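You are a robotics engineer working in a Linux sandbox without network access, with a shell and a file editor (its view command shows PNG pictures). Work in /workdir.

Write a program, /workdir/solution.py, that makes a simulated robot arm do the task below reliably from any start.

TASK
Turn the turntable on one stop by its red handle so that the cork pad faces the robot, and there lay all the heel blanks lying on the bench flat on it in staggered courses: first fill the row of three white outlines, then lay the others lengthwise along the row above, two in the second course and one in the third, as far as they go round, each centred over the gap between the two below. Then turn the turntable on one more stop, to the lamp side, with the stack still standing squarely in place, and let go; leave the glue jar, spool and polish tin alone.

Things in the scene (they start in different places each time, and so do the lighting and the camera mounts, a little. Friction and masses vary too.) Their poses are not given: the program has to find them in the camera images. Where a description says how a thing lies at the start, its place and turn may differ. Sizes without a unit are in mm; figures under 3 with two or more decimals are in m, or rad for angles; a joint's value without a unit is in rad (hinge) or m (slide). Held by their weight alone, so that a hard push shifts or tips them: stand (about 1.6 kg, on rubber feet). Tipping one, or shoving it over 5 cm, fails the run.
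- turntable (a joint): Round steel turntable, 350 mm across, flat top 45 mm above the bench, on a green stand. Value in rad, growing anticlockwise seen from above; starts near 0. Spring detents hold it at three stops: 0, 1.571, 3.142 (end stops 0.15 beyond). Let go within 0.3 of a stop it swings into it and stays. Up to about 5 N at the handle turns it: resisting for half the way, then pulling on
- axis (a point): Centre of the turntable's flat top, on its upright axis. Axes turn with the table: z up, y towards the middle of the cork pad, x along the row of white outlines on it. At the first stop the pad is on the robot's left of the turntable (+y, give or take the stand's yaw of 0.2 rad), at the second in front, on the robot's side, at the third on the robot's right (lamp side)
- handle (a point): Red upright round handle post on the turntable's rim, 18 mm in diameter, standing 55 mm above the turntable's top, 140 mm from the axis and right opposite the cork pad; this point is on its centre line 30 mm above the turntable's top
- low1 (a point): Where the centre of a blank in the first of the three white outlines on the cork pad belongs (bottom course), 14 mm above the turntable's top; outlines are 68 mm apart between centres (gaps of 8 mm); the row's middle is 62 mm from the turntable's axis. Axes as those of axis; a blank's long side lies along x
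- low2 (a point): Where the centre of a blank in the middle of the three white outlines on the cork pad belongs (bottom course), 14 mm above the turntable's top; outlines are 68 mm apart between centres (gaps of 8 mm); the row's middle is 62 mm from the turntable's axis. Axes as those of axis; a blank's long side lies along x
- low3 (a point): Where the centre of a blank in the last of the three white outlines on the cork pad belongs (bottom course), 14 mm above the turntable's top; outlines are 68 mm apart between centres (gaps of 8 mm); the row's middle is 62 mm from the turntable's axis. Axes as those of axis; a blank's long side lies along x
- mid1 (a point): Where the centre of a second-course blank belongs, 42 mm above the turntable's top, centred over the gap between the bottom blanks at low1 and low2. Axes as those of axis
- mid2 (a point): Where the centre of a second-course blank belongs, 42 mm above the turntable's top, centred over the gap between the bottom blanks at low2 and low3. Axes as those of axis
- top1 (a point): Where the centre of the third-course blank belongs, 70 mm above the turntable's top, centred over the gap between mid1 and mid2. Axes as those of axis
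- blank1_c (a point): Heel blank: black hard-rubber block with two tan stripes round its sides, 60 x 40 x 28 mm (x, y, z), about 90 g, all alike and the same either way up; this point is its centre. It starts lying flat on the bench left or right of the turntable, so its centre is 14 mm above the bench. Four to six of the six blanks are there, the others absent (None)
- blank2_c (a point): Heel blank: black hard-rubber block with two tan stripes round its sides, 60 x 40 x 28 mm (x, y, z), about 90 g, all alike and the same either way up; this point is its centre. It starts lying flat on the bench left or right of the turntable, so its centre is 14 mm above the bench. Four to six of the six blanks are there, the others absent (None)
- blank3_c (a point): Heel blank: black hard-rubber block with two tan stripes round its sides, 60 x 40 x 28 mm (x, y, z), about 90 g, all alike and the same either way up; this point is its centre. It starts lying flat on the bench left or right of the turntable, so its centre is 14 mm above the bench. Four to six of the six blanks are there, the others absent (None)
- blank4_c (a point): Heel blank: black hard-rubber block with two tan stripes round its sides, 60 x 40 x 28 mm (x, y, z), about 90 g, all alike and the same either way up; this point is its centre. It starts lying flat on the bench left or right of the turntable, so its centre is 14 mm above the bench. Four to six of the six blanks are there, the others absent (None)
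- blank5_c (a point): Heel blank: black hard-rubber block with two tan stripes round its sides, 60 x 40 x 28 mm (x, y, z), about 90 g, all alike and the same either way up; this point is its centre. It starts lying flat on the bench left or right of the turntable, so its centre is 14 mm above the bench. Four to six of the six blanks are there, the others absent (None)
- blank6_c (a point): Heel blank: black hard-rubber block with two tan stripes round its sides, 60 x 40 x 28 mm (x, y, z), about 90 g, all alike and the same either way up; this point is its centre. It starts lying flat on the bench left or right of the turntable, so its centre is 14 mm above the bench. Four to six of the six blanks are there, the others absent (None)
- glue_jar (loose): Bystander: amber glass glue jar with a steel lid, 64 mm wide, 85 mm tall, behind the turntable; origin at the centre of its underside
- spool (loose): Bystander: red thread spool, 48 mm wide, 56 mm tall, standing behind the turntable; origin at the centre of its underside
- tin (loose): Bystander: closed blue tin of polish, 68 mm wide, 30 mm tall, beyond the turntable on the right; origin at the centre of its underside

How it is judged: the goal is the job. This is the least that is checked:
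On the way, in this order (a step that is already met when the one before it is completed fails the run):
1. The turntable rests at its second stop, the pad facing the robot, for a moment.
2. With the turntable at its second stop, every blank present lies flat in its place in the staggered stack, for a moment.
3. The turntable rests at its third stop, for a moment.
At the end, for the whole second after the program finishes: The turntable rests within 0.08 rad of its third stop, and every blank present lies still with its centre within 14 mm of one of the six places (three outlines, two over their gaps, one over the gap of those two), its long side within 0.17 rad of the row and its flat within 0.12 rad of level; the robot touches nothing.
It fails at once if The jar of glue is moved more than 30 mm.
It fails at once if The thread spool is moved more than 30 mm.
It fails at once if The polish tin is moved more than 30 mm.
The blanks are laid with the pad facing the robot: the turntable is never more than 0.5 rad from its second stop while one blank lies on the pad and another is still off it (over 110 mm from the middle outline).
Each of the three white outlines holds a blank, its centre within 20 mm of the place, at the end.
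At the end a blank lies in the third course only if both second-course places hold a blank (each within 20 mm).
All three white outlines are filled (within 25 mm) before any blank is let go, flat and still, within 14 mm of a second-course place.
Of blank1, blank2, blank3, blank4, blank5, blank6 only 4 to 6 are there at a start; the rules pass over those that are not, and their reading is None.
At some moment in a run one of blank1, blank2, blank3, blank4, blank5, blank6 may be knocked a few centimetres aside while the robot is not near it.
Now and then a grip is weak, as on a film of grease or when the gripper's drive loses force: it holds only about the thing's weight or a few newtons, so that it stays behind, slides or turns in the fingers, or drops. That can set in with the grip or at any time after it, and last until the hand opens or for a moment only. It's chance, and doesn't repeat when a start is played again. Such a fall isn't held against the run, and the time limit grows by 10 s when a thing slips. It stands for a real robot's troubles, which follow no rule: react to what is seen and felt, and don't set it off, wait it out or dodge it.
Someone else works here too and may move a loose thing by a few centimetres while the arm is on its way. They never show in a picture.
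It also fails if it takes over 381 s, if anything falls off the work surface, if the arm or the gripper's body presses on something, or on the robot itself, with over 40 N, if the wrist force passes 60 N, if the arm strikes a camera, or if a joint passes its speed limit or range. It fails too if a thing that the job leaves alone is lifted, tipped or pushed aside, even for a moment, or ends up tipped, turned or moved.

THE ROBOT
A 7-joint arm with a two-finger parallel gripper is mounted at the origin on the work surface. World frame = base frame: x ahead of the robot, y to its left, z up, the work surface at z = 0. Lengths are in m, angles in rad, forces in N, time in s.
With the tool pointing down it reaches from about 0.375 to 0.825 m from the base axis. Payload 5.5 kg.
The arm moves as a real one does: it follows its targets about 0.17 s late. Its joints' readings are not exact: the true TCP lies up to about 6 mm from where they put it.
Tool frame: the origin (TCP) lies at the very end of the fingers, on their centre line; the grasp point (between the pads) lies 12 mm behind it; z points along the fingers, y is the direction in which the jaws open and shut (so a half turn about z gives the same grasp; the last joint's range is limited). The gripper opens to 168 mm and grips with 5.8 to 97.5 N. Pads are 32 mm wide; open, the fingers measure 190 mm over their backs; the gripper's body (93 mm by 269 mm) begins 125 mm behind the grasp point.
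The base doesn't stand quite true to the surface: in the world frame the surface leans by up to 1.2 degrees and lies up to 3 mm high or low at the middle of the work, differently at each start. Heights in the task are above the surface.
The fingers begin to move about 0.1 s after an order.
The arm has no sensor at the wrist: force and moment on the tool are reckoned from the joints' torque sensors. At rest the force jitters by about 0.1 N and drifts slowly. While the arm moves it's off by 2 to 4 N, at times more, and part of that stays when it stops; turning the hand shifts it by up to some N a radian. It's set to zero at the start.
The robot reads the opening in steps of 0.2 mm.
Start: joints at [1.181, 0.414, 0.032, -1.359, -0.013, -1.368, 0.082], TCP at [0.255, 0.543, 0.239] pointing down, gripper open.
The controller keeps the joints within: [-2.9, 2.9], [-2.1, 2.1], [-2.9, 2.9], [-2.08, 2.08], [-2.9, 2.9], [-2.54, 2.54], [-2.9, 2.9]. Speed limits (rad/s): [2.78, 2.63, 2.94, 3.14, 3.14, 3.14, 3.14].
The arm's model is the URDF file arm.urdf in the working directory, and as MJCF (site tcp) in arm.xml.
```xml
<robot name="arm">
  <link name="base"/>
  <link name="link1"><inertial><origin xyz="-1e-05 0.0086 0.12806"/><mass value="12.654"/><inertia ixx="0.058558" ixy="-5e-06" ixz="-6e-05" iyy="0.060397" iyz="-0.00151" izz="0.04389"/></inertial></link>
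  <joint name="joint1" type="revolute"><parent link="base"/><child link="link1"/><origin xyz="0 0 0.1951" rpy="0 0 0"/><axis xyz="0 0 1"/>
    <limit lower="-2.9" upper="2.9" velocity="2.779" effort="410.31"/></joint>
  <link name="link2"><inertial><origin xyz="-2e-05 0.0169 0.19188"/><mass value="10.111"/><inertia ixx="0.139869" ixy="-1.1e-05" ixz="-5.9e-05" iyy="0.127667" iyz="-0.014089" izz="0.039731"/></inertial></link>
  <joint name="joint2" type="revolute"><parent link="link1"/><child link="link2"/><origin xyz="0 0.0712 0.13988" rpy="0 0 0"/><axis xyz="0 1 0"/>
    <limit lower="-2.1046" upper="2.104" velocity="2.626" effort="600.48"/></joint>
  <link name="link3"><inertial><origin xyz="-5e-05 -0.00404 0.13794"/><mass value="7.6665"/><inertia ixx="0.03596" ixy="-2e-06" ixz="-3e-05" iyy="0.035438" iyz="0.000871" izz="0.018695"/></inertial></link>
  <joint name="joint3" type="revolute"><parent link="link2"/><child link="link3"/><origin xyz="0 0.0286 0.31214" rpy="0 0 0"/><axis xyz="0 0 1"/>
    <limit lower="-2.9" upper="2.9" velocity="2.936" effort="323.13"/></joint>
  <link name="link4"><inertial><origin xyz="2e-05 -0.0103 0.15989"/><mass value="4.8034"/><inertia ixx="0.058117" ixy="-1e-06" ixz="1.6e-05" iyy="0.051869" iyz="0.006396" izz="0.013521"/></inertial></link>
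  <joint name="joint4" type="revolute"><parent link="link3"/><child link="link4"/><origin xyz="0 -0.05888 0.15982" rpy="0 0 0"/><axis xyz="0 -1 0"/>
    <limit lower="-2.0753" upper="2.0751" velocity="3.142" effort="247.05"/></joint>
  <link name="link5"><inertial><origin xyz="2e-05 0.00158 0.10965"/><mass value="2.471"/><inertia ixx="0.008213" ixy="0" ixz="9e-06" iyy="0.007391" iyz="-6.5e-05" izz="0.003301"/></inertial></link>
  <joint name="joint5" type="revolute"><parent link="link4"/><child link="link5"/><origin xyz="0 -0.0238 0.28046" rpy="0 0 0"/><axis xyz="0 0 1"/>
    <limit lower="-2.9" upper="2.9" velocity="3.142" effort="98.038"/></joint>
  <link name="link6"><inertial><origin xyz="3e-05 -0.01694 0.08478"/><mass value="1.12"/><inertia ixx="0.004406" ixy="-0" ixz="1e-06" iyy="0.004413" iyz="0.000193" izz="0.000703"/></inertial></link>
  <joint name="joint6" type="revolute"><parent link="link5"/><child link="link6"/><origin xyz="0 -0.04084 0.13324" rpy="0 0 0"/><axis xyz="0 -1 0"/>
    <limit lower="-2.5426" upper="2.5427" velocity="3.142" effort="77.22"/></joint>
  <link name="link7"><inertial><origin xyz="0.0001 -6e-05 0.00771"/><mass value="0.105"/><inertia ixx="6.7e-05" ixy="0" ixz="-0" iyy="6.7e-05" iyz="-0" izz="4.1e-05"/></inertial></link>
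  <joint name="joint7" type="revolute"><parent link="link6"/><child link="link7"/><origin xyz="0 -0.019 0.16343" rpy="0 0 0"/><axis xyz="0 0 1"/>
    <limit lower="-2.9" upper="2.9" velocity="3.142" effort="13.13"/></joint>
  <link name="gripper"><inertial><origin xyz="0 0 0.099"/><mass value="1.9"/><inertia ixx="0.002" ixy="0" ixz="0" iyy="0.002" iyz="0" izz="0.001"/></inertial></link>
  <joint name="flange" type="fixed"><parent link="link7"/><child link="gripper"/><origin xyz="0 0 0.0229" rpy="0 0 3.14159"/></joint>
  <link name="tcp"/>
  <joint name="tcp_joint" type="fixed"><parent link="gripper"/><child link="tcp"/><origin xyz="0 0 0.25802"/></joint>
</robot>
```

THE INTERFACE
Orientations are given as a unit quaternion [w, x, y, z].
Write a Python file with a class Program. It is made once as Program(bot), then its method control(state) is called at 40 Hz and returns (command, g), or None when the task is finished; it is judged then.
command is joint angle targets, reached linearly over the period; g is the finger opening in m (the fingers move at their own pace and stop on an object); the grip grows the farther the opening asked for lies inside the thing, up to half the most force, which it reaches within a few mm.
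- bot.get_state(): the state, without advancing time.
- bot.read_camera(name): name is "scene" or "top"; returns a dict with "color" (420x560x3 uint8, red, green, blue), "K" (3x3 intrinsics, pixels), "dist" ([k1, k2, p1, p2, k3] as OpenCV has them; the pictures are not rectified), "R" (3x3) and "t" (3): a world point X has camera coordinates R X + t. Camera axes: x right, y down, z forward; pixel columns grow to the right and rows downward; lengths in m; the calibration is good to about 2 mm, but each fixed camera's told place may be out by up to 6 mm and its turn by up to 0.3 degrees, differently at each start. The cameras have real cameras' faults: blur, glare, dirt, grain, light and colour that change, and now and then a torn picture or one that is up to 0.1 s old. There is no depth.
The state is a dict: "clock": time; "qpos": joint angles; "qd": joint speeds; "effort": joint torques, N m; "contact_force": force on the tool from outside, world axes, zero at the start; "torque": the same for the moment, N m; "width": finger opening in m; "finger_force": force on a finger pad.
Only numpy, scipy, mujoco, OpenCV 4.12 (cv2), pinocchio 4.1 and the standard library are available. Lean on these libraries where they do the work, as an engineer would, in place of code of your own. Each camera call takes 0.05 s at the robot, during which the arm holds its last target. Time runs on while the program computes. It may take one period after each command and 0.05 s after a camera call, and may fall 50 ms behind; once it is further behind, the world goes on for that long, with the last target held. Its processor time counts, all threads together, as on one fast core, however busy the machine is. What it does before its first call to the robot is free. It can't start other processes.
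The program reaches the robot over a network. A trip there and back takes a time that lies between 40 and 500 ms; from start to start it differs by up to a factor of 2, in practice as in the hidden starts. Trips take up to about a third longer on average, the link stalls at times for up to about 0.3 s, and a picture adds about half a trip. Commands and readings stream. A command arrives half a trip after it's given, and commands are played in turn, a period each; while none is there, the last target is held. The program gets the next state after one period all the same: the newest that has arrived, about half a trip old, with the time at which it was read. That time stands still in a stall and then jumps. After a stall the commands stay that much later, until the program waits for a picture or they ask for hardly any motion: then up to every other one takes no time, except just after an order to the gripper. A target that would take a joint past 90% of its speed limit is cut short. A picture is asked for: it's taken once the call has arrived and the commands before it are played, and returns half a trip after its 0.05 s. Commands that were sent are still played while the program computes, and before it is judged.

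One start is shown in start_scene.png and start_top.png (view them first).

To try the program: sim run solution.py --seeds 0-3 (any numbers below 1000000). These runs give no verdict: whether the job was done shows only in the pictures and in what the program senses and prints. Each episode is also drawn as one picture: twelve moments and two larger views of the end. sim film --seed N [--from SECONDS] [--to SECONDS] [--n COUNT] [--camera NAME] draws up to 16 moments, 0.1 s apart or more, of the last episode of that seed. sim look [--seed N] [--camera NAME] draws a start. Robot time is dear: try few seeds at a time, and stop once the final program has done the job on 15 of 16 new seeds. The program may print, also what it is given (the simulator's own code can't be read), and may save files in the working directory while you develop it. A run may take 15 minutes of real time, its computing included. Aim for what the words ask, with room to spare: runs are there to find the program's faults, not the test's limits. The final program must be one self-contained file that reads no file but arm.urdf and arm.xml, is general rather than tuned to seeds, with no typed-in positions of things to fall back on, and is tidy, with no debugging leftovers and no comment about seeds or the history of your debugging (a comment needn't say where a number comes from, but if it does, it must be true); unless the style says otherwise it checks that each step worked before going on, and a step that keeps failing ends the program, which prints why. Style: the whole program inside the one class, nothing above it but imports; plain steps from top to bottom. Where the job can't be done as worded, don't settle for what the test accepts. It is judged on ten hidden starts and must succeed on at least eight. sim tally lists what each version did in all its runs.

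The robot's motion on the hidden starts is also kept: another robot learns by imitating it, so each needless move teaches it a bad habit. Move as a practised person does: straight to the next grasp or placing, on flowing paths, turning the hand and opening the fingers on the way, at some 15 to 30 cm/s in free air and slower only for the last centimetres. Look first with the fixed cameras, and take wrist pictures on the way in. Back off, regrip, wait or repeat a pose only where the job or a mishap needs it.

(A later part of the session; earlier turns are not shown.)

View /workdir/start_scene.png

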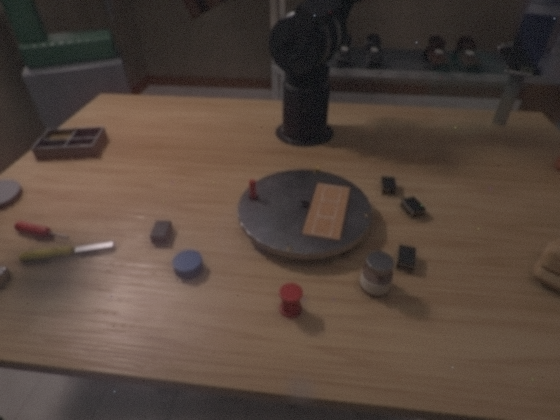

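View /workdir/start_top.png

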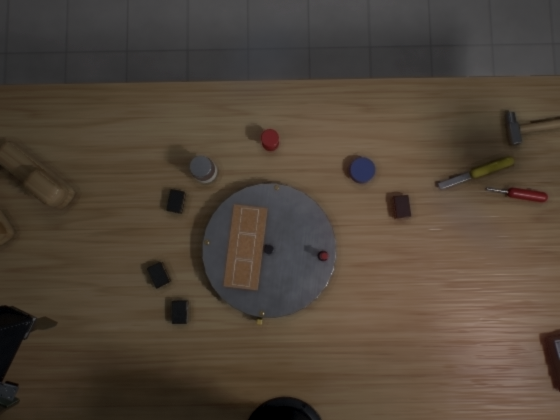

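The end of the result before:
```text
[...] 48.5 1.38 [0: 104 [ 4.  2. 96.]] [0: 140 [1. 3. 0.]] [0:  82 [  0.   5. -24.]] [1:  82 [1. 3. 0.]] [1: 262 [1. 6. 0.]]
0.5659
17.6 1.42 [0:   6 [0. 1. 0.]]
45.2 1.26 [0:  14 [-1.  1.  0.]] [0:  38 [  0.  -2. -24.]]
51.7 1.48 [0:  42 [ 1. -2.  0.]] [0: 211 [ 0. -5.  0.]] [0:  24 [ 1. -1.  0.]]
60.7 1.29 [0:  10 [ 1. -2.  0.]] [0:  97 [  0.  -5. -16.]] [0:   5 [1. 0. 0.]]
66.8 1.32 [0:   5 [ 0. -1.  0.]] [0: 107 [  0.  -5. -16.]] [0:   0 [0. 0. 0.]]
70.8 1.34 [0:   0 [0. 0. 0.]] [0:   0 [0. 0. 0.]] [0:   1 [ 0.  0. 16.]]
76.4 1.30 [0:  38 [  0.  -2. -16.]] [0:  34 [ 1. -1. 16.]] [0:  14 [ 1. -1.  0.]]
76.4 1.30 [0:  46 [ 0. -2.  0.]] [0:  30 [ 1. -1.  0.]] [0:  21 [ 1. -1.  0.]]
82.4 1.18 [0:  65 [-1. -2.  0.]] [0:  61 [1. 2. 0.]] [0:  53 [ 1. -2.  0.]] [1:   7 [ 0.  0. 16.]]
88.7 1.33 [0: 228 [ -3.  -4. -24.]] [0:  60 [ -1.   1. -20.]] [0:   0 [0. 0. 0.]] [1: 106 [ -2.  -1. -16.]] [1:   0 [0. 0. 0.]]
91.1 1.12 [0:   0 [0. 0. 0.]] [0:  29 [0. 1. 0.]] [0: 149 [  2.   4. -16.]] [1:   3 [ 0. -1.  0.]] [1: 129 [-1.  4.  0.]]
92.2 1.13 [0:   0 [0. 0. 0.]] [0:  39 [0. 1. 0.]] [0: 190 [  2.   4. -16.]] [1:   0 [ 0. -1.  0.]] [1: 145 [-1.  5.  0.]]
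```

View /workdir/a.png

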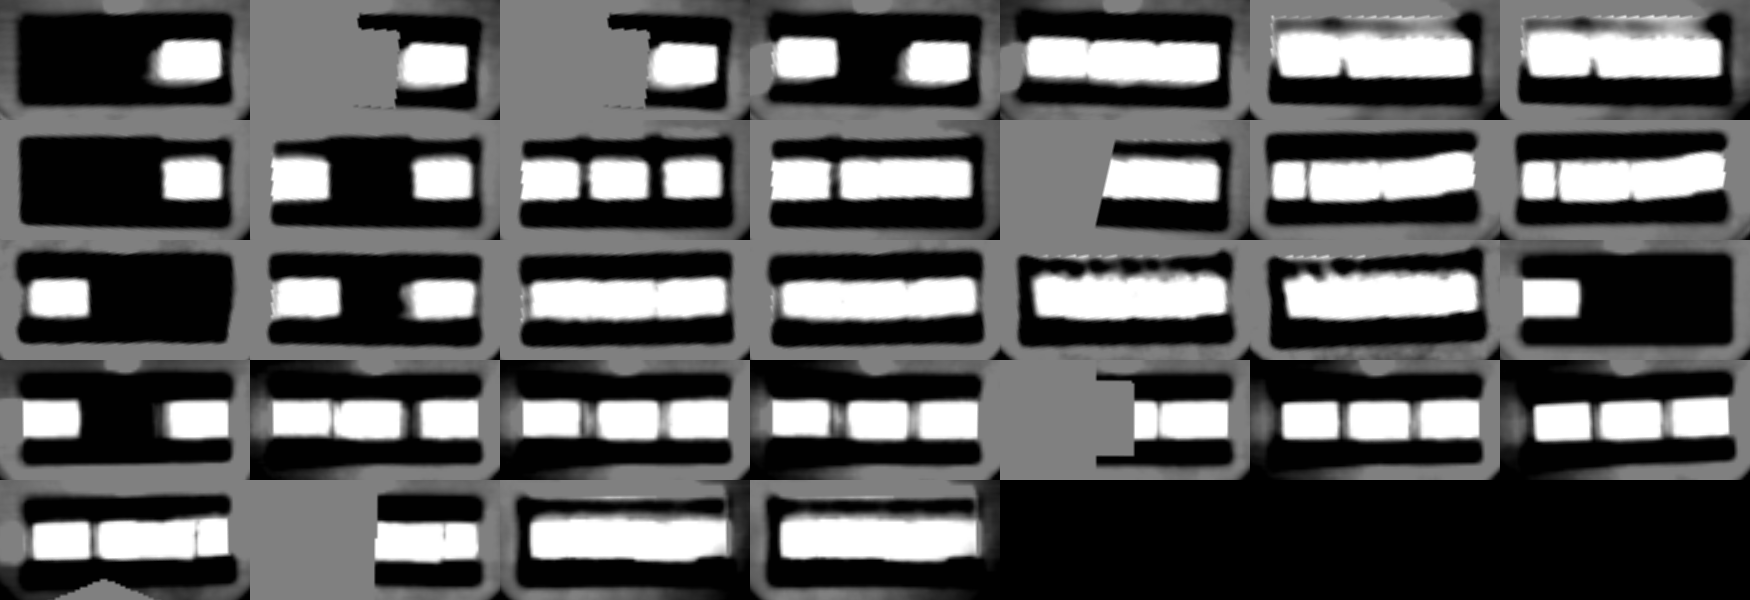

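```bash
cd /workdir; cat > t10.py <<'E'
from ld import *; from v2 import *
P=Program(None); rows=[]
for key,ts in (('0.5884',(33.0,42.4)),('0.5830',(36.9,46.4)),('0.5883',(32.9,48.7)),('0.5659',(52.0,82.6,92.4))):
  sh,_=load(key)
  for t in ts:
    i=min((i for i in range(len(sh)) if sh[i]['name']=='top'),key=lambda i:abs(sh[i]['t']-t)); s=sh[i]
    P.bench_turn,P.bench_origin,P.scene_fix=sh[-1]['cal']; P.q=s['q']; P.opening=.04; v=P.view('top',s['shot'])
    g=P.grid(np.linspace(.122,.002,156),np.linspace(-.125,.125,325),.073)[::-1,::-1][...,[1,0,2]]; g=P.carry(s['table'],g.reshape(-1,3)).reshape(g.shape)
    c=cv2.GaussianBlur(s['shot']['color'].astype('f'),(0,0),.6); R,G,B=cv2.split(c); m=c.mean(); r=[P.sample(v,c[...,::-1]*160/m,g).clip(0,255).astype('uint8')]
    for f in (v.rubber,v.grey,-(R-B)/(R+B+.05*m),-(R-G)/(R+G+.05*m),-(R-B)):
        o=P.sample(v,f.astype('f'),g); b=np.median(o[65:90,40:285]); k=np.median(o[115:130,40:285])
        r.append(cv2.applyColorMap(((o-k)/(b-k)*230).clip(0,255).astype('uint8'),cv2.COLORMAP_TURBO))
    rows.append(np.hstack(r))
cv2.imwrite('a.png',np.vstack(rows))
E
python t10.py
```

View /workdir/a.png

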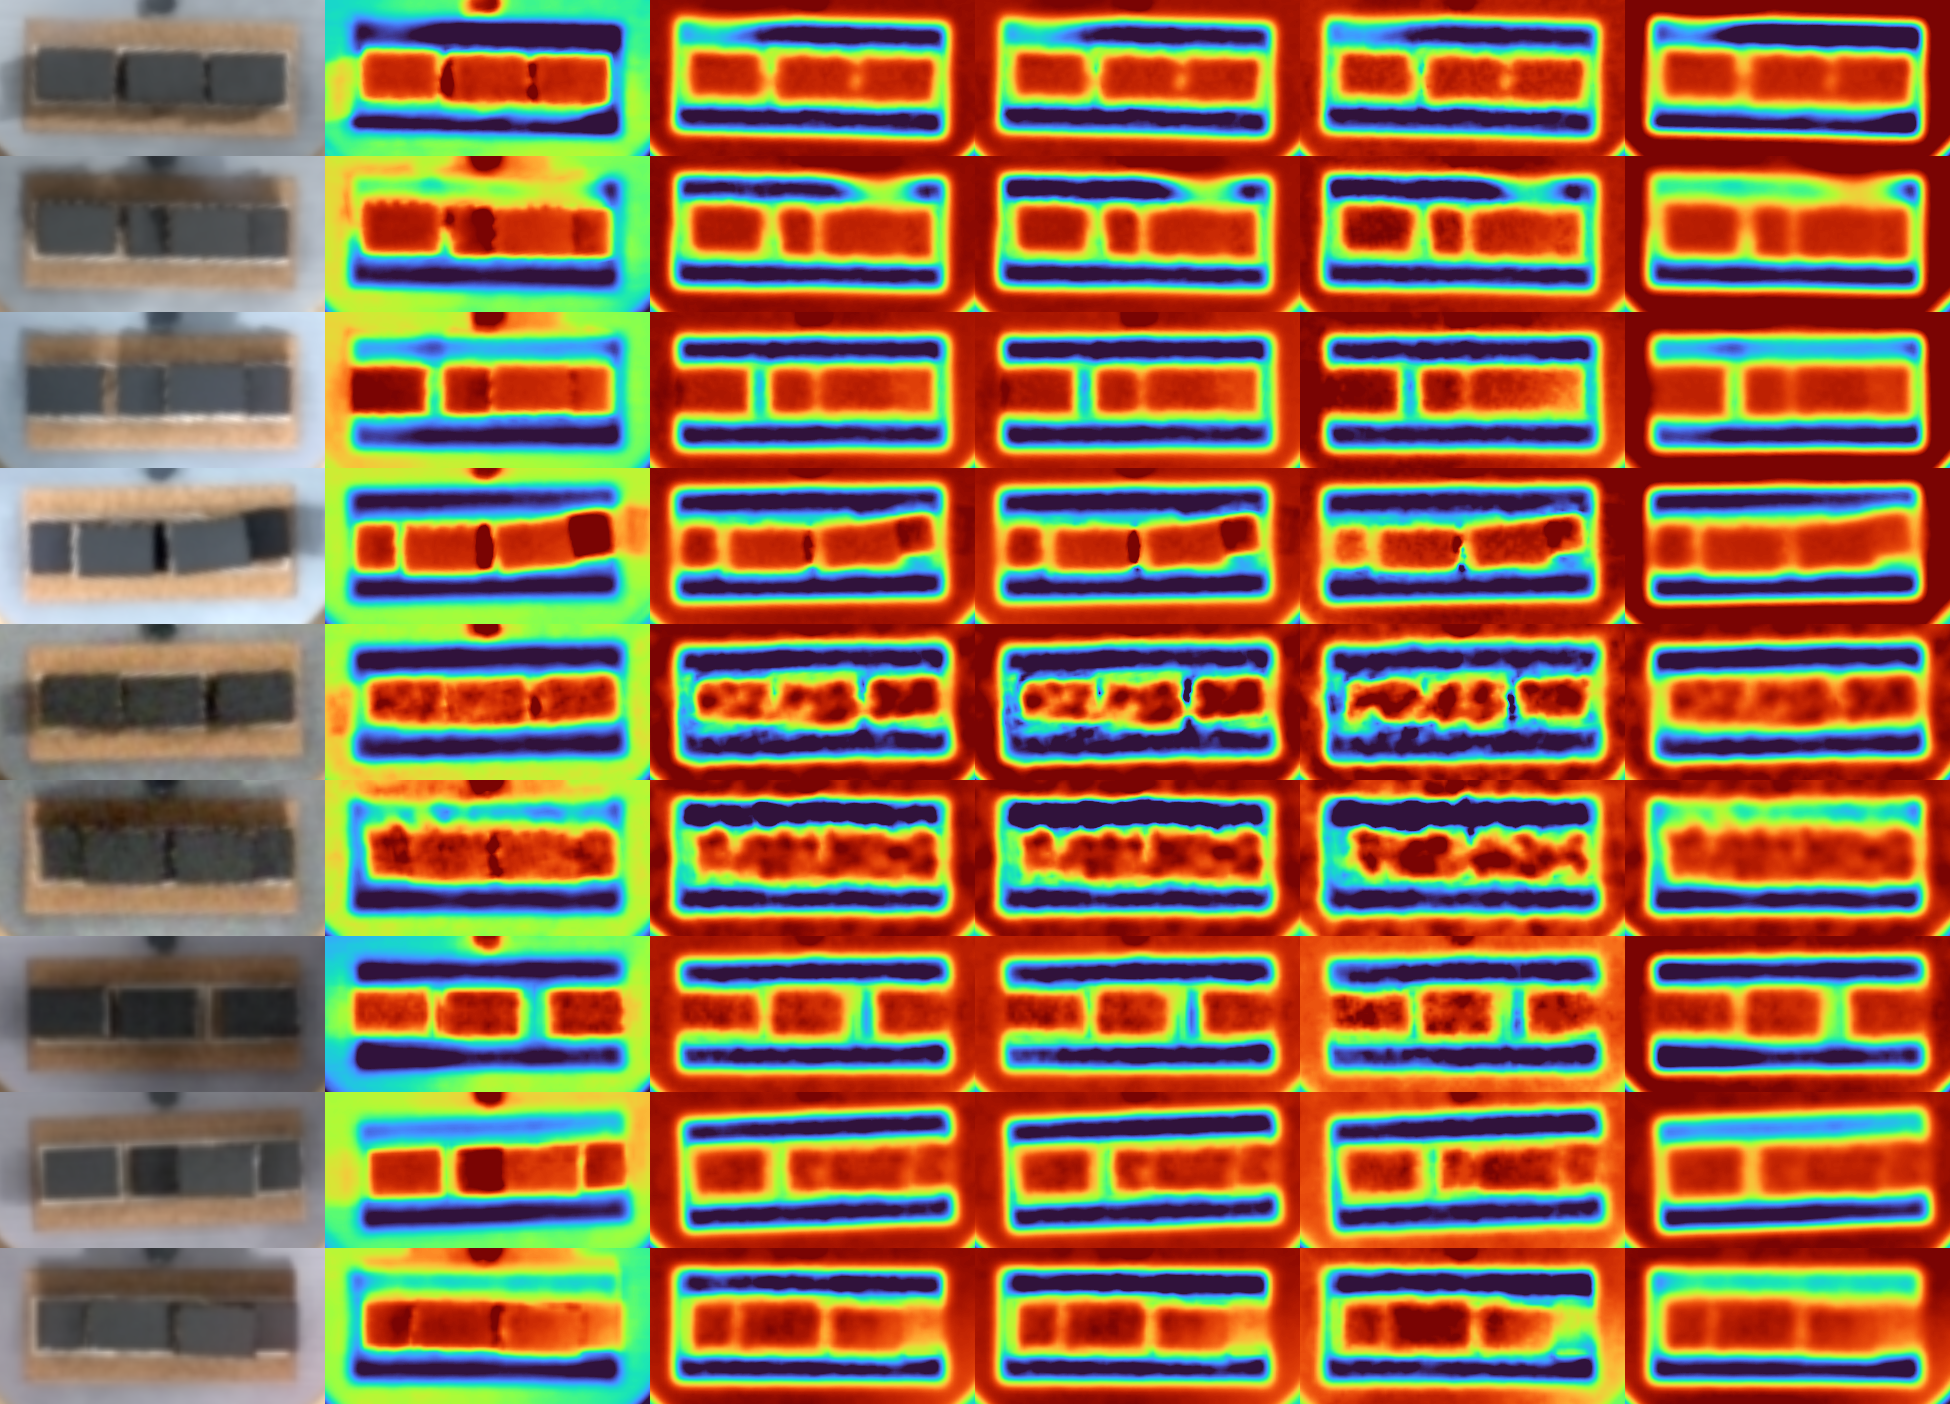

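```bash
cd /workdir; python - <<'E'
from ed import *
edit(("""        # Where the arm must be sent, less where the camera sees a place: a shift and its gradient.
        self.hand_eye = np.zeros(6)
        self.hand_eye_doubt = np.diag(np.tile([0.006, 0.006, 0.006], 2) ** 2)
""","""        # The errors between hand and eye: seven joint offsets, the top camera's shift and its turn.
        self.hand_eye = np.zeros(13)
        self.hand_eye_doubt = np.diag(np.repeat([0.0025, 0.003, 0.0025], [7, 3, 3]) ** 2)
        self.stack_doubted = False
"""),
("        self.find_bystanders(top)\n","        self.learn_from_base(top)\n        self.find_bystanders(top)\n"),
("self.survey(handle_held=True)\n            if stop","self.survey(learn=stop == 1)\n            if stop"),
("self.survey(handle_held=True)\n            yield","self.survey(learn=stop == 1)\n            yield"),
("""            self.note('plan',""","""            if plan.blank.base == 0 and plan.blank.patch is None:
                self.forget(plan.blank)
                continue
            self.note('plan',"""),
("""        near = [other for other in self.loose() if self.distance(other.pose, pose) < 0.13]
""","""        near = [other for other in self.blanks if other.base == 0 and self.distance(other.pose, pose) < 0.125]
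        if not near:
            return True
"""),
("""        if base == self.TABLE_TOP and early < 0.005:
            laid.moved_by = (blank.pose, grasp, goal)
""","""        laid.seen = False
        if plan.place in (0, 1) and early < 0.005 and blank.base == 0 and 2 not in self.stacked():
            laid.moved_by = (blank.pose, grasp, goal)
"""),
("""        if plan.place is None:
            self.forget(laid)
""",""),
("            self.pose, self.base, self.patch, self.moved_by, self.doubted = pose, base, None, None, False","""            self.pose, self.base = pose, base
            self.seen, self.doubted = True, False
            self.patch = None  # how it looks to the scene camera
            self.moved_by = None  # where it lay, and the hand's poses at gripping and letting go"""),
("itertools.product((by_sides, by_ends), places + [None])","itertools.product((by_sides, by_ends), [None] + places * (blank.base <= self.TABLE_TOP))"),
("places = [place for place in self.lowest_first(filled) if place not in filled]","places = self.due()"),
("        filled = self.stacked()\n        places","        places"),
("""        filled = self.stacked()
        if plan.place in filled or plan.place not in self.lowest_first(filled):""","        if plan.place not in self.due():"),
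("""        tops = [other.base + self.BLANK[2] for other in self.blanks if self.overlap(pose, other) > 0.25]
""","""        tops = [blank.base + self.BLANK[2] for blank in self.blanks
                if sum(self.overlap(pose, other) for other in self.blanks if other.base == blank.base) > 0.45]
"""),
("""            q = self.q.copy()
            for step in np.linspace(self.pose, pose, 8)[1:]:
                q = self.inverse(step, q, self.swivel(step), 2)
            hulls = self.arm_hulls(q)
""","""            hulls = self.arm_hulls(self.posture(pose))
"""),
("    def inverse(self,",'''    def posture(self, pose):
        bearing = np.arctan2(pose[1], pose[0])
        return self.inverse(pose, np.array([bearing, 0.5, 0, -1.6, 0, -1.0, bearing - pose[3]]), self.swivel(pose), 6)

    def inverse(self,'''),
("shifts.append(shift if match[i, j] > 0.85 and blank is target else None)","shifts.append(shift if match[i, j] > 0.88 else None)"),
("""            if blank.patch is None or np.isfinite(patch[border:-border, border:-border] + blank.patch).mean() < 0.35:
""","""            shown = 0 if blank.patch is None else (np.nansum(blank.patch ** 2 + 0 * patch[border:-border, border:-border])
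                                                   / np.nansum(blank.patch ** 2))
            if shown < (0.35 if blank is target else 0.55):
"""),
("""        for blank in self.loose():
            if blank.patch is None:
""","""        for blank in self.blanks:
            if blank.base == 0 and blank.seen and blank.patch is None:
"""),
("""        \"\"\"Keeps how each loose blank looks""","""        \"\"\"Keeps how each blank on the bench looks"""),
("""        broken = (np.reshape(steps, (2, 4, 4, -1)).mean(3).max(0) < 0.06).any(1)
        # A shadow can be as dark as rubber: on the bench at any one side, on the steel at the ends of the row.
        return broken.sum() < 2 if blank.base == 0 else not broken[:2].any()
""","""        broken = (np.reshape(steps, (2, 4, 4, -1)).mean(3).max(0) < 0.06).any(1)
        return broken.sum() < 2  # on one side a shadow may be as dark as rubber
"""),
("self.search(self.table_score(scene, scene.veil),","self.search(self.table_score(scene),"),
("score = self.table_score(top, top.veil)","score = self.table_score(top)"),
)
between("    def stacked(","    def loose(",'''    def stacked(self):
        """The blanks that lie squarely in their places, on blanks that do, by place."""
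        filled = {}
        for place, (_, course) in enumerate(self.PLACES):
            pose, base = self.place_pose(place)
            if course == 0 or all(below in filled for below in self.BETWEEN[place]):
                for blank in self.blanks:
                    if (abs(blank.base - base) < 0.005 and self.distance(blank.pose, pose) < 0.010
                            and abs(self.wrap(blank.pose[2] - pose[2])) < 0.115):
                        filled[place] = blank
        return filled

    def due(self):
        """The empty places of the lowest course that is not full."""
        filled = self.stacked()
        empty = [place for place in range(len(self.PLACES)) if place not in filled]
        return [place for place in empty if self.PLACES[place][1] == self.PLACES[empty[0]][1]]

''')
between("    def hand_eye_row(","    def at_handle(",'''    def hand_eye_rows(self, place, hand=None):
        """How far in x and y the hand must lead a seen place, per term of the hand-eye error."""
        joints = np.zeros((3, 7))
        if hand is not None:
            self.forward(self.posture(hand))
            mujoco.mj_comPos(self.model, self.data)
            mujoco.mj_jacSite(self.model, self.data, joints, None, 0)
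        ray = np.r_[place[:2], self.BLANK[2]] - self.views["top"].eye
        shift = np.c_[np.eye(2), -ray[:2] / ray[2]]
        return np.c_[joints[:2], shift, shift @ np.cross(np.eye(3), ray).T]

    def lead(self, place, hand, heading):
        """The hand-eye row along a heading, followed by how far the hand did lead the place that way."""
        return np.array([np.cos(heading), np.sin(heading)]) @ np.c_[self.hand_eye_rows(place, hand), hand[:2] - place[:2]]

    def learn(self, lead):
        """One Kalman update of the hand-eye error; a measurement far off the mark is passed over."""
        row, measured = lead[:-1], lead[-1]
        surprise, spread = measured - row @ self.hand_eye, row @ self.hand_eye_doubt @ row + 0.001 ** 2
        self.note('learn', surprise * 1000, np.sqrt(spread) * 1000)
        if surprise ** 2 < 20 * spread:
            gain = self.hand_eye_doubt @ row / spread
            self.hand_eye = self.hand_eye + gain * surprise
            self.hand_eye_doubt = self.hand_eye_doubt - np.outer(gain, row @ self.hand_eye_doubt)

    def learn_from_base(self, top):
        """The robot's round foot stands at the origin, so any offset to the side is the camera's."""
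        arc = self.ring(1, 0, count=144)
        arc = arc[self.project(top, self.FOOT_RADIUS * arc - [0.012, 0, 0])[:, 1] < top.shape[0] - 1]
        edge = [(self.FOOT_RADIUS + grow) * arc + [0, 0, 0.01] for grow in (-0.003, 0.003)]
        if len(arc) >= 20:
            foot, _ = self.search(lambda poses: self.contrast(top, top.rubber, poses, *edge).mean(1),
                                  np.zeros(3), (0.016, 0.016, 0), (9, 9, 1), 5)
            self.learn(np.r_[self.hand_eye_rows(foot)[1], -foot[1]])

    def learn_from_blank(self, blank):
        """The jaws centre a blank between them, but along the pads it keeps the offset it was taken with."""
        origin, grasp, release = blank.moved_by
        self.learn(self.lead(blank.pose, release, release[3] + np.pi / 2))
        self.learn(self.lead(blank.pose, release, release[3]) - self.lead(origin, grasp, grasp[3]))

    def hand_at(self, place, z, yaw):
        hand = np.r_[place[:2], z, yaw]
        return hand + np.r_[self.hand_eye_rows(place, hand) @ self.hand_eye, 0, 0]

''')
between("    def survey(","    def table_moved(",'''    def survey(self, gripped=None, learn=False, partly_hidden=False):
        """Brings the turntable and the blanks up to date. A change counts once a second picture bears it out.

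        With learn, the handle is between the jaws and the hand-eye error is updated from where it is seen.
        """
        for _ in range(6):
            top = self.look("top")
            if self.track_table(top, learn):
                learn = False
                if self.track_stack(top, gripped) and self.track_blanks(top, gripped, partly_hidden):
                    break
        if any(blank.base == 0 and blank.seen and blank.patch is None and blank is not gripped for blank in self.blanks):
            self.remember(self.look("scene"))

    def track_table(self, top, learn):
        """Refits the turntable if enough of its pad shows. True if its axis is where it was."""
        veil = top.veil + self.blank_veil(top, self.blanks, 0.005)
        pad = self.carry(self.table[None], self.sides(self.PAD, self.TABLE_TOP, 0, (0, self.ROW)))
        at_handle = self.distance(self.pose, self.handle()) < 0.03
        if np.isfinite(self.sample(top, top.veil, pad)).mean() < (0.2 if at_handle else 0.6):
            return True
        pose, _ = self.search(self.table_score(top, veil, self.table), self.table, (0, 0, 0.14), (1, 1, 19), 2)
        score = self.table_score(top, veil, pose)
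        pose, _ = self.search(score, pose, (0.004, 0.004, 0.02))
        steady = self.distance(pose, self.table) < 0.003
        if steady:
            pose, _ = self.search(score, self.table + [0.1, 0.1, 1] * (pose - self.table), (0, 0, 0.02), (1, 1, 9))
        self.note('table', (pose - self.table) * [10000, 10000, 1000])
        self.table_moved(pose)
        if steady and learn:
            self.learn(self.lead(np.array(self.handle()), self.pose, self.table[2]))
        return steady

''')
between("    def track_blanks(","    def blank_veil(",'''    def in_row(self, blank):
        row = np.array([(*self.place_pose(2)[0], 0.085, 0.014, 0, 0)])
        return blank.base > 0 and self.gaps(blank.pose[None], row)[0, 0] < 0

    def track_stack(self, top, gripped):
        """Shifts the blanks in the row until together they cover just the cork that is seen to be covered.

        Black lies on black there, so single outlines do not show. True if no blank has left its place.
        """
        row = [blank for blank in self.blanks if self.in_row(blank)]
        shown = [blank for blank in row if blank is not gripped and np.isfinite(self.on_face(top, top.veil, blank)).mean() > 0.7]
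        evidence = self.cover_evidence(top, shown) if shown else None
        if evidence is None:
            return True
        before, poses = self.stacked().keys(), {blank: blank.pose for blank in shown}
        for _ in range(4):
            gain, pose, blank = max((self.better_cover(top, evidence, blank) for blank in shown), key=lambda fit: fit[0])
            if gain < 100e-6:
                break
            self.note('cover', gain * 1e6, blank.base, (pose - blank.pose) * 1000)
            blank.pose = pose
        gone = [blank for blank in shown if not self.covered(blank) and
                (self.distance(blank.pose, poses[blank]) > 0.013 or self.shows_gap(top, evidence, blank))]
        steady = not gone and self.stacked().keys() == before
        if steady:
            for blank in shown:
                if blank.moved_by is not None:
                    blank.pose = self.sharpen(top, top.veil, blank.pose, blank.base)
                    self.note('laid', [np.round((blank.pose - self.place_pose(k)[0])[:2] * 1000, 1) for k in range(3) if self.distance(blank.pose, self.place_pose(k)[0]) < .03], self.wrap(blank.pose[2] - self.table[2]))
                    self.learn_from_blank(blank)
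                    blank.moved_by = None
        elif self.stack_doubted:
            self.mishap("the stack has been disturbed")
            for blank in shown:
                blank.moved_by = None
            for blank in gone:
                self.forget(blank)
        else:
            for blank in shown:
                blank.pose = poses[blank]
        self.stack_doubted = not steady and not self.stack_doubted
        return steady

    def cover_evidence(self, top, blanks):
        """A map that is 1 where the pad is covered with rubber, -1 where there is no rubber and 0 if unclear."""
        z, row = self.TABLE_TOP, (0, self.ROW)
        maps = np.dstack([top.rubber, top.grey]) + top.veil[..., None]
        margin = self.carry(self.table[None], self.sides(self.PAD, z, -0.010, row, 20)[:40])
        cork = self.sample(top, maps + self.blank_veil(top, self.blanks, 0.003)[..., None], margin)[0]
        if np.isfinite(cork).mean() < 0.25:
            return None
        cork = np.nanpercentile(cork, 25, axis=0)
        black = np.nanmedian(np.vstack([self.on_face(top, maps, blank) for blank in blanks]), 0)
        share = (maps - cork) / np.maximum(black - cork, [0.7, 0.25])
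        evidence = np.minimum((share[..., 0] - 0.66) / 0.17, (share[..., 1] - 0.45) / 0.2).clip(-1, 1)
        pad = self.veil(top, [self.carry(self.table, self.sides(np.array(self.PAD) - 0.008, z, 0, row, 2, 1))])
        return np.float32(np.nan_to_num(np.where(np.isnan(pad), evidence, evidence.clip(None, 0))))

    def better_cover(self, top, evidence, blank):
        """The area that a blank would explain better at a nearby pose, that pose, and the blank."""
        others = self.blank_veil(top, [other for other in self.blanks if other is not blank], 0.001)
        image = np.where(np.isnan(others), evidence.clip(None, 0), evidence)

        def score(poses):
            area = self.sample(top, image, self.carry(poses, self.face(blank.base))).mean(1) * self.BLANK[0] * self.BLANK[1]
            return area - np.linalg.norm((poses - blank.pose) * [0.010, 0.010, 0.0002], axis=1)

        pose, best = self.search(score, blank.pose, (0.015, 0.015, 0.3), (7, 7, 5), 3)
        return best - score(blank.pose[None])[0], pose, blank

    def shows_gap(self, top, evidence, blank):
        """Whether bare cork, or the slit between two blanks, shows where a blank's face should be."""
        strips = self.on_face(top, np.dstack([top.warm, top.grey]) + top.veil[..., None], blank).reshape(15, 10, 2)
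        profile = strips[1:-1, 2:-2].mean(1)
        steps = np.array([profile[2:-2] - profile[:-4], profile[2:-2] - profile[4:]])
        slit = np.nan_to_num(np.maximum(steps.min(0), -steps.max(0))).max()
        bare = (self.on_face(top, evidence, blank).reshape(15, 10)[1:-1, 1:-1] < -0.5).mean()
        self.note('gap', blank.base, float(slit), float(bare))
        return bare > 0.15 or (blank.base > self.TABLE_TOP and slit > 0.25)

    def face(self, base):
        return self.grid(np.linspace(-0.028, 0.028, 15), np.linspace(-0.018, 0.018, 10), base + self.BLANK[2]).reshape(-1, 3)

    def on_face(self, view, image, blank):
        return self.sample(view, image, self.carry(blank.pose[None], self.face(blank.base)))[0]

    def track_blanks(self, top, gripped=None, partly_hidden=False):
        """Refits the blanks outside the row, drops those that have gone and seeks any missing. True if all is as it was."""
        steady = True
        for blank in [blank for blank in self.blanks if blank is not gripped and not self.in_row(blank)]:
            pose = self.refit(top, blank)
            fits = self.outline_holds(top, blank) and (pose is None or self.distance(pose, blank.pose) < 0.003)
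            if fits and pose is not None:
                blank.pose, blank.seen = pose, True
            elif not fits:
                self.note('gone' if blank.doubted else 'doubt', blank.pose, blank.base, pose)
                if blank.doubted:
                    self.forget(blank)
            blank.doubted, steady = not fits, steady and fits
        while len(self.blanks) < self.count:
            found = self.find_blank(top, partly_hidden)
            if found is None:
                break
            self.note('found', found.pose, found.base)
            self.blanks.append(found)
            steady = False
        return steady

''')
edit(("def outline_holds(self, top, blank, pose):","def outline_holds(self, top, blank):"),
("inside, outside = (self.carry(pose[None], self.sides(self.BLANK, blank.base","inside, outside = (self.carry(blank.pose[None], self.sides(self.BLANK, blank.base"),
("    ROW = 0.062\n","    ROW, STUD_ARM = 0.062, 0.164\n    FOOT_RADIUS = 0.107\n"))
between("    def table_score(","    def find_bystanders(",'''    def table_score(self, view, veil=None, about=None):
        """Rates poses by the rim, the pad's edge, its outlines and the brass studs, as far as they show at about."""
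        z, row = self.TABLE_TOP, (0, self.ROW)
        rim = [self.ring(self.TABLE_RADIUS + grow, z) for grow in (-0.003, 0.003)]
        pad = [self.sides(self.PAD, z, grow, row, 12) for grow in (0.003, -0.003)]
        line, *beside = (self.sides(self.OUTLINES, z, grow, row, 12) for grow in (0, -0.004, 0.004))
        studs = np.repeat(self.ring(self.STUD_ARM, z + 0.002, count=4)[:3], 8, 0)
        flanks = studs + np.cross(studs, [0, 0, 1]) * np.resize([0.06, -0.06], (24, 1))
        cues = [(view.grey, *rim), (view.grey, *pad), (view.grey, flanks, studs), (view.bright, np.vstack([line, line]), np.vstack(beside))]
        shown = [np.ones(len(on)) if veil is None else np.isfinite(self.contrast(view, veil, about[None], on, off)[0]) * 1.0
                 for _, on, off in cues]
        return lambda poses: sum(self.contrast(view, image, poses, on, off) @ weights for (image, on, off), weights in zip(cues, shown))

''')
E
python t3.py 2>&1 | cut -c1-150 | grep -v -e '^\[' -e learn | cut -c1-40 | tr '\n' ';'; python mk.py solution.py; F="grep -v -e cand -e sight -e ^[0-9]"; time sim run dev.py --seeds 1,3,4,5 > o.txt; grep -v -e cand -e 'sight' -e ' found \[' -e 'touch 0.0 ' o.txt
```

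```text
5 blanks found [0.5488 0.0288 0.0237] [0;5 blanks found [ 0.5012 -0.015  -0.1553];5 blanks found [0.5825 0.0078 0.1646] [-;4 blanks found [ 0.5131 -0.0235 -0.1877];4 blanks found [ 0.4981 -0.0184 -0.0972];6 blanks found [ 0.506   0.0385 -0.1573];doubt [ 0.6559 -0.4389 -0.9897] 0.0;gone [ 0.6559 -0.4389 -0.9897] 0.0;5 blanks found [ 0.5078 -0.0241 -0.0369];5 blanks found [ 0.5442  0.0239 -0.1235];doubt [ 0.3108 -0.2855 -0.4028] 0.0;5 blanks found [0.5892 0.0354 0.1247] [-;5 blanks found [0.5121 0.0281 0.1247] [-;5 blanks found [ 0.5517  0.0045 -0.1983];5 blanks found [ 0.5591 -0.0125 -0.1396];5 blanks found [ 0.5329  0.0266 -0.1436];5 blanks found [ 0.5152 -0.0326 -0.108 ];6 blanks found [0.5112 0.0216 0.1602] [ ;4 blanks found [ 0.5125 -0.0104 -0.1744];5 blanks found [ 0.5396 -0.0073 -0.0463];4 blanks found [ 0.5335  0.0298 -0.0673];6 blanks found [ 0.5902 -0.0374 -0.1586];5 blanks found [ 0.5846 -0.0101 -0.1872];5 blanks found [ 0.5338 -0.0063  0.0022];4 blanks found [ 0.5793 -0.0434 -0.1432];6 blanks found [ 0.4941 -0.0714  0.0524];6 blanks found [ 0.558   0.0117 -0.1536];seed 1: ran (47.65 s, 0.65 s of it while the program computed)
  peaks (forces smoothed over 0.04 s; joint_speed as a share of its limit): {'wrist_N': 20.57, 'joint_speed': 0.65}; upsets: ['blank4 knocked at 44.9 s']
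  printed:
    file 0.5830
    0.0 learn -6.5792 4.5399
    0.0 table [0.    0.128 0.   ]
    5.5 table [  0.192    0.192  -28.9511]
    5.5 learn 4.0318 4.9611
    7.8 table [  0.       0.448  -32.3911]
    7.8 learn 4.4953 3.5246
    8.2 plan [ 0.5714 -0.2606  0.0299] 0 0.0 0 0.013 0.013
    11.5 table [0.   0.   0.64]
    13.9 plan [0.4923 0.2672 0.0483] 1 0.0 0 0.013 0.013
    17.5 table [ 0.     0.192 -0.56 ]
    17.5 gap 0.045 0.0089 0.0
    17.5 laid [array([-0.8, -1.1])] -0.0144
    17.5 learn 1.0388 1.4171
    17.5 learn 0.505 1.527
    19.9 gap 0.045 0.0069 0.0
    19.9 plan [ 0.636   0.3186 -0.2829] 2 0.0 0 0.013 0.013
    23.2 table [0.    0.128 0.64 ]
    23.2 cover 186.8307 0.045 [-1.2  3.8  0. ]
    23.2 gap 0.045 0.005 0.0
    23.2 gap 0.045 0.0239 0.0
    23.2 laid [array([-1.1,  2.4])] -0.0096
    23.2 learn 0.7435 1.2583
    23.2 learn 2.3656 1.3064
    26.4 plan [ 0.4456 -0.3449 -0.5524] 3 0.0 0 0.013 0.013
    30.0 table [-0.128  0.448  3.84 ]
    30.0 gap 0.045 0.0072 0.0
    30.0 gap 0.045 0.0035 0.0
    30.0 gap 0.045 0.0104 0.0
    32.8 plan [ 0.3175  0.3147 -0.1183] 4 0.0 0 0.013 0.013
    36.6 table [ 0.128   0.48   -3.2622]
    36.6 gap 0.045 0.0052 0.0
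    36.6 gap 0.073 0.0068 0.0
    39.8 touch 0.0024 15.8693 1.4744
    42.5 table [-0.128  1.248  0.6  ]
    42.5 gap 0.073 0.0063 0.0
    44.8 table [-0.064  -0.128  17.1556]
    44.8 cover 215.8273 0.045 [ 0.   3.8 66. ]
    44.8 gap 0.073 0.0098 0.0
    44.8 gap 0.073 0.0044 0.0
    46.0 table [ 0.128   0.     16.5156]
    46.0 gap 0.073 0.0078 0.0
    46.0 gap 0.073 0.0034 0.0
    46.0 done, 5 blanks stacked and turned to the lamp side
seed 3: stopped at 55.56 s: the program stopped with an error, or used up its computing time (55.56 s, 1.65 s of it while the program computed)
  peaks (forces smoothed over 0.04 s; joint_speed as a share of its limit): {'wrist_N': 28.1, 'joint_speed': 0.65}; upsets: ['blank1 was moved 25 mm at 1.9 s', 'blank6 knocked at 41.4 s']
  printed:
    file 0.5659
    0.0 learn 3.1936 4.5595
    0.0 table [0. 0. 0.]
    5.2 table [0. 0. 0.]
    5.2 learn 0.0 4.9521
    5.2 doubt [0.34   0.2536 0.2697] 0.0 [0.3319 0.2592 0.3785]
    5.2 table [0.32   0.128  7.5022]
    5.2 gone [0.34   0.2536 0.2697] 0.0 [0.3319 0.2617 0.3905]
    5.2 table [ 0.32   0.128 -0.08 ]
    8.1 table [  0.32   0.48 -56.56]
    8.1 learn 7.8658 3.343
    8.4 plan [ 0.5638  0.2747 -0.3981] 1 0.0 0 0.013 0.013
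    11.6 table [-0.448   0.352  -4.5022]
    13.9 plan [0.3271 0.2757 0.2597] 0 0.0 0 0.013 0.013
    17.1 table [-0.448  0.32  -1.8  ]
    17.1 cover 209.1204 0.045 [0.  4.2 0. ]
    17.1 gap 0.045 0.0072 0.0
    17.1 laid [array([-0.,  5.])] 0.008
    17.1 learn -0.0832 1.4778
    17.1 learn 4.0021 1.3108
    20.1 touch 0.0017 13.0528 0.282
    20.1 plan [ 0.5142 -0.2596  0.0225] 2 0.0 0 0.01 0.01
    23.3 table [-0.32    0.544   5.7822]
    23.3 gap 0.045 0.0108 0.0
    23.3 gap 0.045 0.0113 0.0
    23.3 laid [array([ 0.6, -0.2])] 0.0
    23.3 learn 0.8718 1.1891
    23.3 learn -2.3967 1.5845
    26.2 plan [ 0.417  -0.3294 -0.1008] 3 0.0 0 0.013 0.013
    29.8 table [-0.128  0.736  3.44 ]
    29.8 cover 134.6611 0.045 [  0.    4.2 -24. ]
    29.8 gap 0.045 0.0055 0.0
    29.8 gap 0.045 0.0179 0.0
    29.8 gap 0.045 0.0119 0.0
    32.6 plan [ 0.552  -0.3428 -0.4736] 4 0.0 0 0.013 0.013
    36.1 table [-0.192  0.192  3.68 ]
    36.1 gap 0.045 0.0069 0.0
    36.1 gap 0.073 0.0064 0.0
    42.3 table [ 0.32   0.128 -0.72 ]
    42.3 gap 0.073 0.0081 0.0
    44.6 table [0.128  0.     5.1822]
    44.6 cover 191.4721 0.045 [ -12.2  -14.2 -468. ]
    44.6 cover 201.2555 0.073 [-11.    4.2   0. ]
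    44.6 cover 157.796 0.045 [ 3.  3. 24.]
    44.6 cover 115.7179 0.073 [-0.8  3.  24. ]
    44.6 gap 0.073 0.0081 0.0
    44.6 gap 0.073 0.3509 0.0096
    44.6 table [ 0.256  0.256 -1.6  ]
    44.6 cover 182.8191 0.045 [ -11.8  -13.  -468. ]
    44.6 cover 198.7177 0.073 [-11.    4.2   0. ]
    44.6 cover 142.1394 0.045 [3. 3. 6.]
    44.6 cover 116.5496 0.073 [ 0.  3. 24.]
    44.6 gap 0.073 0.0098 0.0
    44.6 gap 0.073 0.3325 0.0096
    44.6 the stack has been disturbed
    44.6 table [0.192 0.    2.72 ]
    44.6 cover 117.3449 0.045 [-19.8  -0.8  24. ]
    44.6 cover 100.3015 0.045 [-7.8  0.   0. ]
    44.6 gap 0.073 0.013 0.0
    44.6 table [ 0.064 -0.192 -0.32 ]
    44.6 cover 100.5279 0.045 [  0.   2. -24.]
    44.6 gap 0.073 0.0085 0.0
    44.6 doubt [ 0.466  -0.048  -0.4303] 0.045 [ 0.4636 -0.0532 -0.2759]
    44.6 table [ 0.256 -0.32   0.08 ]
    44.6 gap 0.073 0.0178 0.0
    44.6 gone [ 0.466  -0.048  -0.4302] 0.045 [ 0.4635 -0.053  -0.2742]
    44.6 table [ 0.128  0.192 -2.4  ]
    44.6 gap 0.073 0.0175 0.0
    44.6 gap 0.045 0.084 0.0
    47.2 table [0.128  0.192  2.0622]
    47.2 gap 0.073 0.0099 0.0
    47.2 gap 0.045 0.0997 0.0
    47.2 the stack is out of place after the turn, turning back
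    48.9 table [0.192 0.32  0.72 ]
    48.9 learn -0.1335 1.1146
    48.9 gap 0.073 0.0116 0.0
    48.9 gap 0.045 0.0733 0.0
    51.2 table [ 0.      0.     14.9333]
    51.2 learn -2.0786 1.2306
    51.2 cover 186.109 0.045 [-3.  2. 24.]
    51.2 cover 170.3959 0.073 [ -3.    1.8 -36. ]
    51.2 gap 0.073 0.0047 0.0
    51.2 doubt [ 0.5578 -0.0016 -1.5059] 0.045 [ 0.5522 -0.002  -1.5791]
    51.2 table [-0.192  0.     0.64 ]
    51.2 gap 0.073 0.0074 0.0
    51.2 gone [ 5.5780e-01 -1.5000e-03 -1.5053e+00] 0.045 [ 0.5528 -0.0033 -1.5973]
    51.2 table [-0.32    0.     -5.5422]
    51.2 gap 0.073 0.0135 0.0
      File "/workdir/dev.py", line 1088, in control
        r=super().control(st)
      File "/workdir/dev.py", line 52, in control
        return next(self.steps, None)
      File "/workdir/dev.py", line 66, in job
        yield from self.build_stack()
      File "/workdir/dev.py", line 139, in build_stack
        plan = self.plan_move()
      File "/workdir/dev.py", line 299, in plan_move
        for grip, place in itertools.product((by_sides, by_ends), [None] + places * (blank.base <= self.TABLE_TOP)):
                                                                           ~~~~~~~^~~~~~~~~~~~~~~~~~~~~~~~~~~~~~~~
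    TypeError: can't multiply sequence by non-int of type 'numpy.bool'
     0.0674 0.0209 0.0448
    54.1 table [0.     0.256  6.9333]
    54.1 cover 525.0374 0.045 [-3.  18.2  6. ]
    54.1 cover 135.6404 0.045 [  0.8   3.  -84. ]
    54.1 gap 0.073 0.0079 0.0
    54.1 gap 0.045 0.0912 0.0
    54.1 table [0.    0.128 0.64 ]
    54.1 cover 514.8176 0.045 [-3.  18.2  6. ]
    54.1 cover 142.4376 0.045 [  0.8   3.  -84. ]
    54.1 gap 0.073 0.0125 0.0
    54.1 gap 0.045 0.0952 0.0
    54.1 the stack has been disturbed
    54.1 table [0. 0. 0.]
    54.1 gap 0.073 0.0038 0.0
    54.1 gap 0.045 0.1008 0.0
    54.1 table [0. 0. 0.]
    54.1 gap 0.073 0.0083 0.0
    54.1 gap 0.045 0.0955 0.0
    54.1 doubt [ 0.4733  0.1426 -0.1516] 0.045 [0.4729 0.1344 0.0108]
    54.1 table [-0.128  0.128 -1.44 ]
    54.1 gap 0.073 0.0123 0.0
    54.1 gap 0.045 0.09 0.0
    54.1 gone [ 0.4734  0.1427 -0.1531] 0.045 [0.4728 0.1346 0.0093]
    54.1 table [0.  0.  0.8]
    54.1 gap 0.073 0.0083 0.0
    54.1 gap 0.045 0.1091 0.0
seed 4: ran (56.83 s, 1.0 s of it while the program computed)
  peaks (forces smoothed over 0.04 s; joint_speed as a share of its limit): {'wrist_N': 19.87, 'joint_speed': 0.68}
  printed:
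    file 0.5920
    0.0 learn -6.24 4.5441
    0.0 table [0. 0. 0.]
    5.4 table [0.  0.  0.8]
    5.4 learn -0.112 4.89
    8.0 table [  0.32     0.256  -67.5644]
    8.0 learn 9.4175 3.1746
    8.5 plan [ 0.4373  0.2776 -0.0124] 1 0.0 0 0.013 0.013
    11.9 table [  0.128    0.256  -26.0089]
    14.4 touch 0.0016 16.8851 1.4744
    14.4 plan [0.5779 0.3314 0.4141] 0 0.0 0 0.013 0.013
    17.7 table [ 0.      0.128  -4.8622]
    17.7 cover 436.6582 0.045 [-1.2  8.  24. ]
    17.7 gap 0.045 0.0045 0.0
    17.7 laid [array([-0.6,  8.4])] 0.004
    17.7 learn -1.8525 1.5264
    17.7 learn -6.1176 1.7387
    20.9 plan [ 0.4459 -0.2776 -0.2426] 2 0.0 0 0.013 0.013
    24.2 table [-0.192   0.064   6.5422]
    24.2 gap 0.045 0.0016 0.0
    24.2 gap 0.045 0.0167 0.0
    24.2 laid [array([1.1, 1.1])] -0.016
    24.2 learn 1.2515 1.2159
    24.2 learn -0.875 1.5026
    27.6 plan [ 0.4023  0.3683 -0.0971] 4 0.0 0 0.013 0.013
    31.1 table [0.    0.192 0.16 ]
    31.1 gap 0.045 0.0022 0.0
    31.1 gap 0.045 0.0024 0.0
    31.1 gap 0.045 0.0021 0.0
    33.9 touch 0.0022 19.8258 0.946
    33.9 plan [ 0.6244 -0.3029 -0.1534] 3 0.0 0 0.013 0.013
    41.5 plan [ 0.4046 -0.3584  0.2378] 5 0.0 0 0.013 0.013
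    45.3 table [ 0.128  0.128 -1.96 ]
    45.3 gap 0.073 0.006 0.0
    45.3 gap 0.073 0.0042 0.0
    51.4 table [ 1.072   0.     -7.5422]
    53.8 table [  0.256    0.     -19.0578]
    53.8 cover 269.707 0.045 [-1.   3.8 24. ]
    53.8 cover 207.124 0.101 [-1.4  4.2  0. ]
    53.8 cover 203.7168 0.073 [ -1.    3.8 -24. ]
    53.8 cover 171.8699 0.045 [-1.4  3.  24. ]
    53.8 gap 0.101 0.0057 0.0
    55.1 table [  0.192    0.128  -18.1778]
    55.1 cover 154.9446 0.045 [ 0.4  3.8 24. ]
    55.1 cover 118.2414 0.073 [ 0.8  2.2 24. ]
    55.1 gap 0.101 0.0014 0.0
    55.1 done, 6 blanks stacked and turned to the lamp side
seed 5: ran (43.73 s, 0.78 s of it while the program computed)
  peaks (forces smoothed over 0.04 s; joint_speed as a share of its limit): {'wrist_N': 24.43, 'joint_speed': 0.75}
  printed:
    file 0.5762
    0.0 learn -3.2448 4.5203
    0.0 table [0. 0. 0.]
    5.8 table [0. 0. 0.]
    5.8 learn -0.0 4.917
    8.2 table [  0.128    0.192  -65.3244]
    8.2 learn 9.1185 3.137
    8.7 plan [ 0.4533 -0.2448  0.2698] 0 0.0 -0.008 0.013 0.0106
    12.0 table [ 0.128  0.32  -1.76 ]
    14.6 plan [0.4116 0.2724 0.0588] 1 0.0 0 0.013 0.013
    18.5 table [0.   0.48 1.76]
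    18.5 cover 160.8673 0.045 [  2.   2. -24.]
    18.5 gap 0.045 0.0047 0.0
    18.5 laid [array([0.6, 0.4])] 0.0188
    18.5 learn 0.5675 1.4392
    18.5 learn -1.6662 1.3078
    21.1 gap 0.045 0.0058 0.0
    21.1 plan [ 0.3812 -0.3388 -0.5639] 2 0.0 0 0.013 0.013
    25.1 table [0.    0.192 3.6  ]
    25.1 cover 149.1824 0.045 [  1.2   3.8 -24. ]
    25.1 gap 0.045 0.0175 0.0
    25.1 gap 0.045 0.0044 0.0
    25.1 laid [array([0.5, 1.9])] 0.01
    25.1 learn 0.0687 1.2488
    25.1 learn -0.7136 1.7021
    28.4 plan [ 0.5445 -0.3469 -0.2789] 3 0.0 0 0.013 0.013
    38.0 table [ 1.072   1.12   -4.3422]
    40.6 table [ 0.      0.32   -2.5422]
    40.6 cover 286.1898 0.045 [  3.8   2.  -24. ]
    40.6 cover 193.3126 0.045 [-2.8  3.8 30. ]
    40.6 cover 195.8227 0.073 [ 2.   3.8 30. ]
    40.6 cover 102.8106 0.045 [ 4.  2. 24.]
    40.6 gap 0.045 0.0105 0.0
    40.6 gap 0.073 0.0155 0.0
    42.0 table [ 0.      0.32   -4.4622]
    42.0 gap 0.045 0.0106 0.0
    42.0 gap 0.073 0.0126 0.0
    42.0 done, 4 blanks stacked and turned to the lamp side
seed 1 drawn, picture: /workdir/pics/film_36_1.png
seed 3 drawn, picture: /workdir/pics/film_36_3.png
seed 4 drawn, picture: /workdir/pics/film_36_4.png
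seed 5 drawn, picture: /workdir/pics/film_36_5.png
4 run

real	3m8.489s
user	0m0.074s
sys	0m0.037s
```

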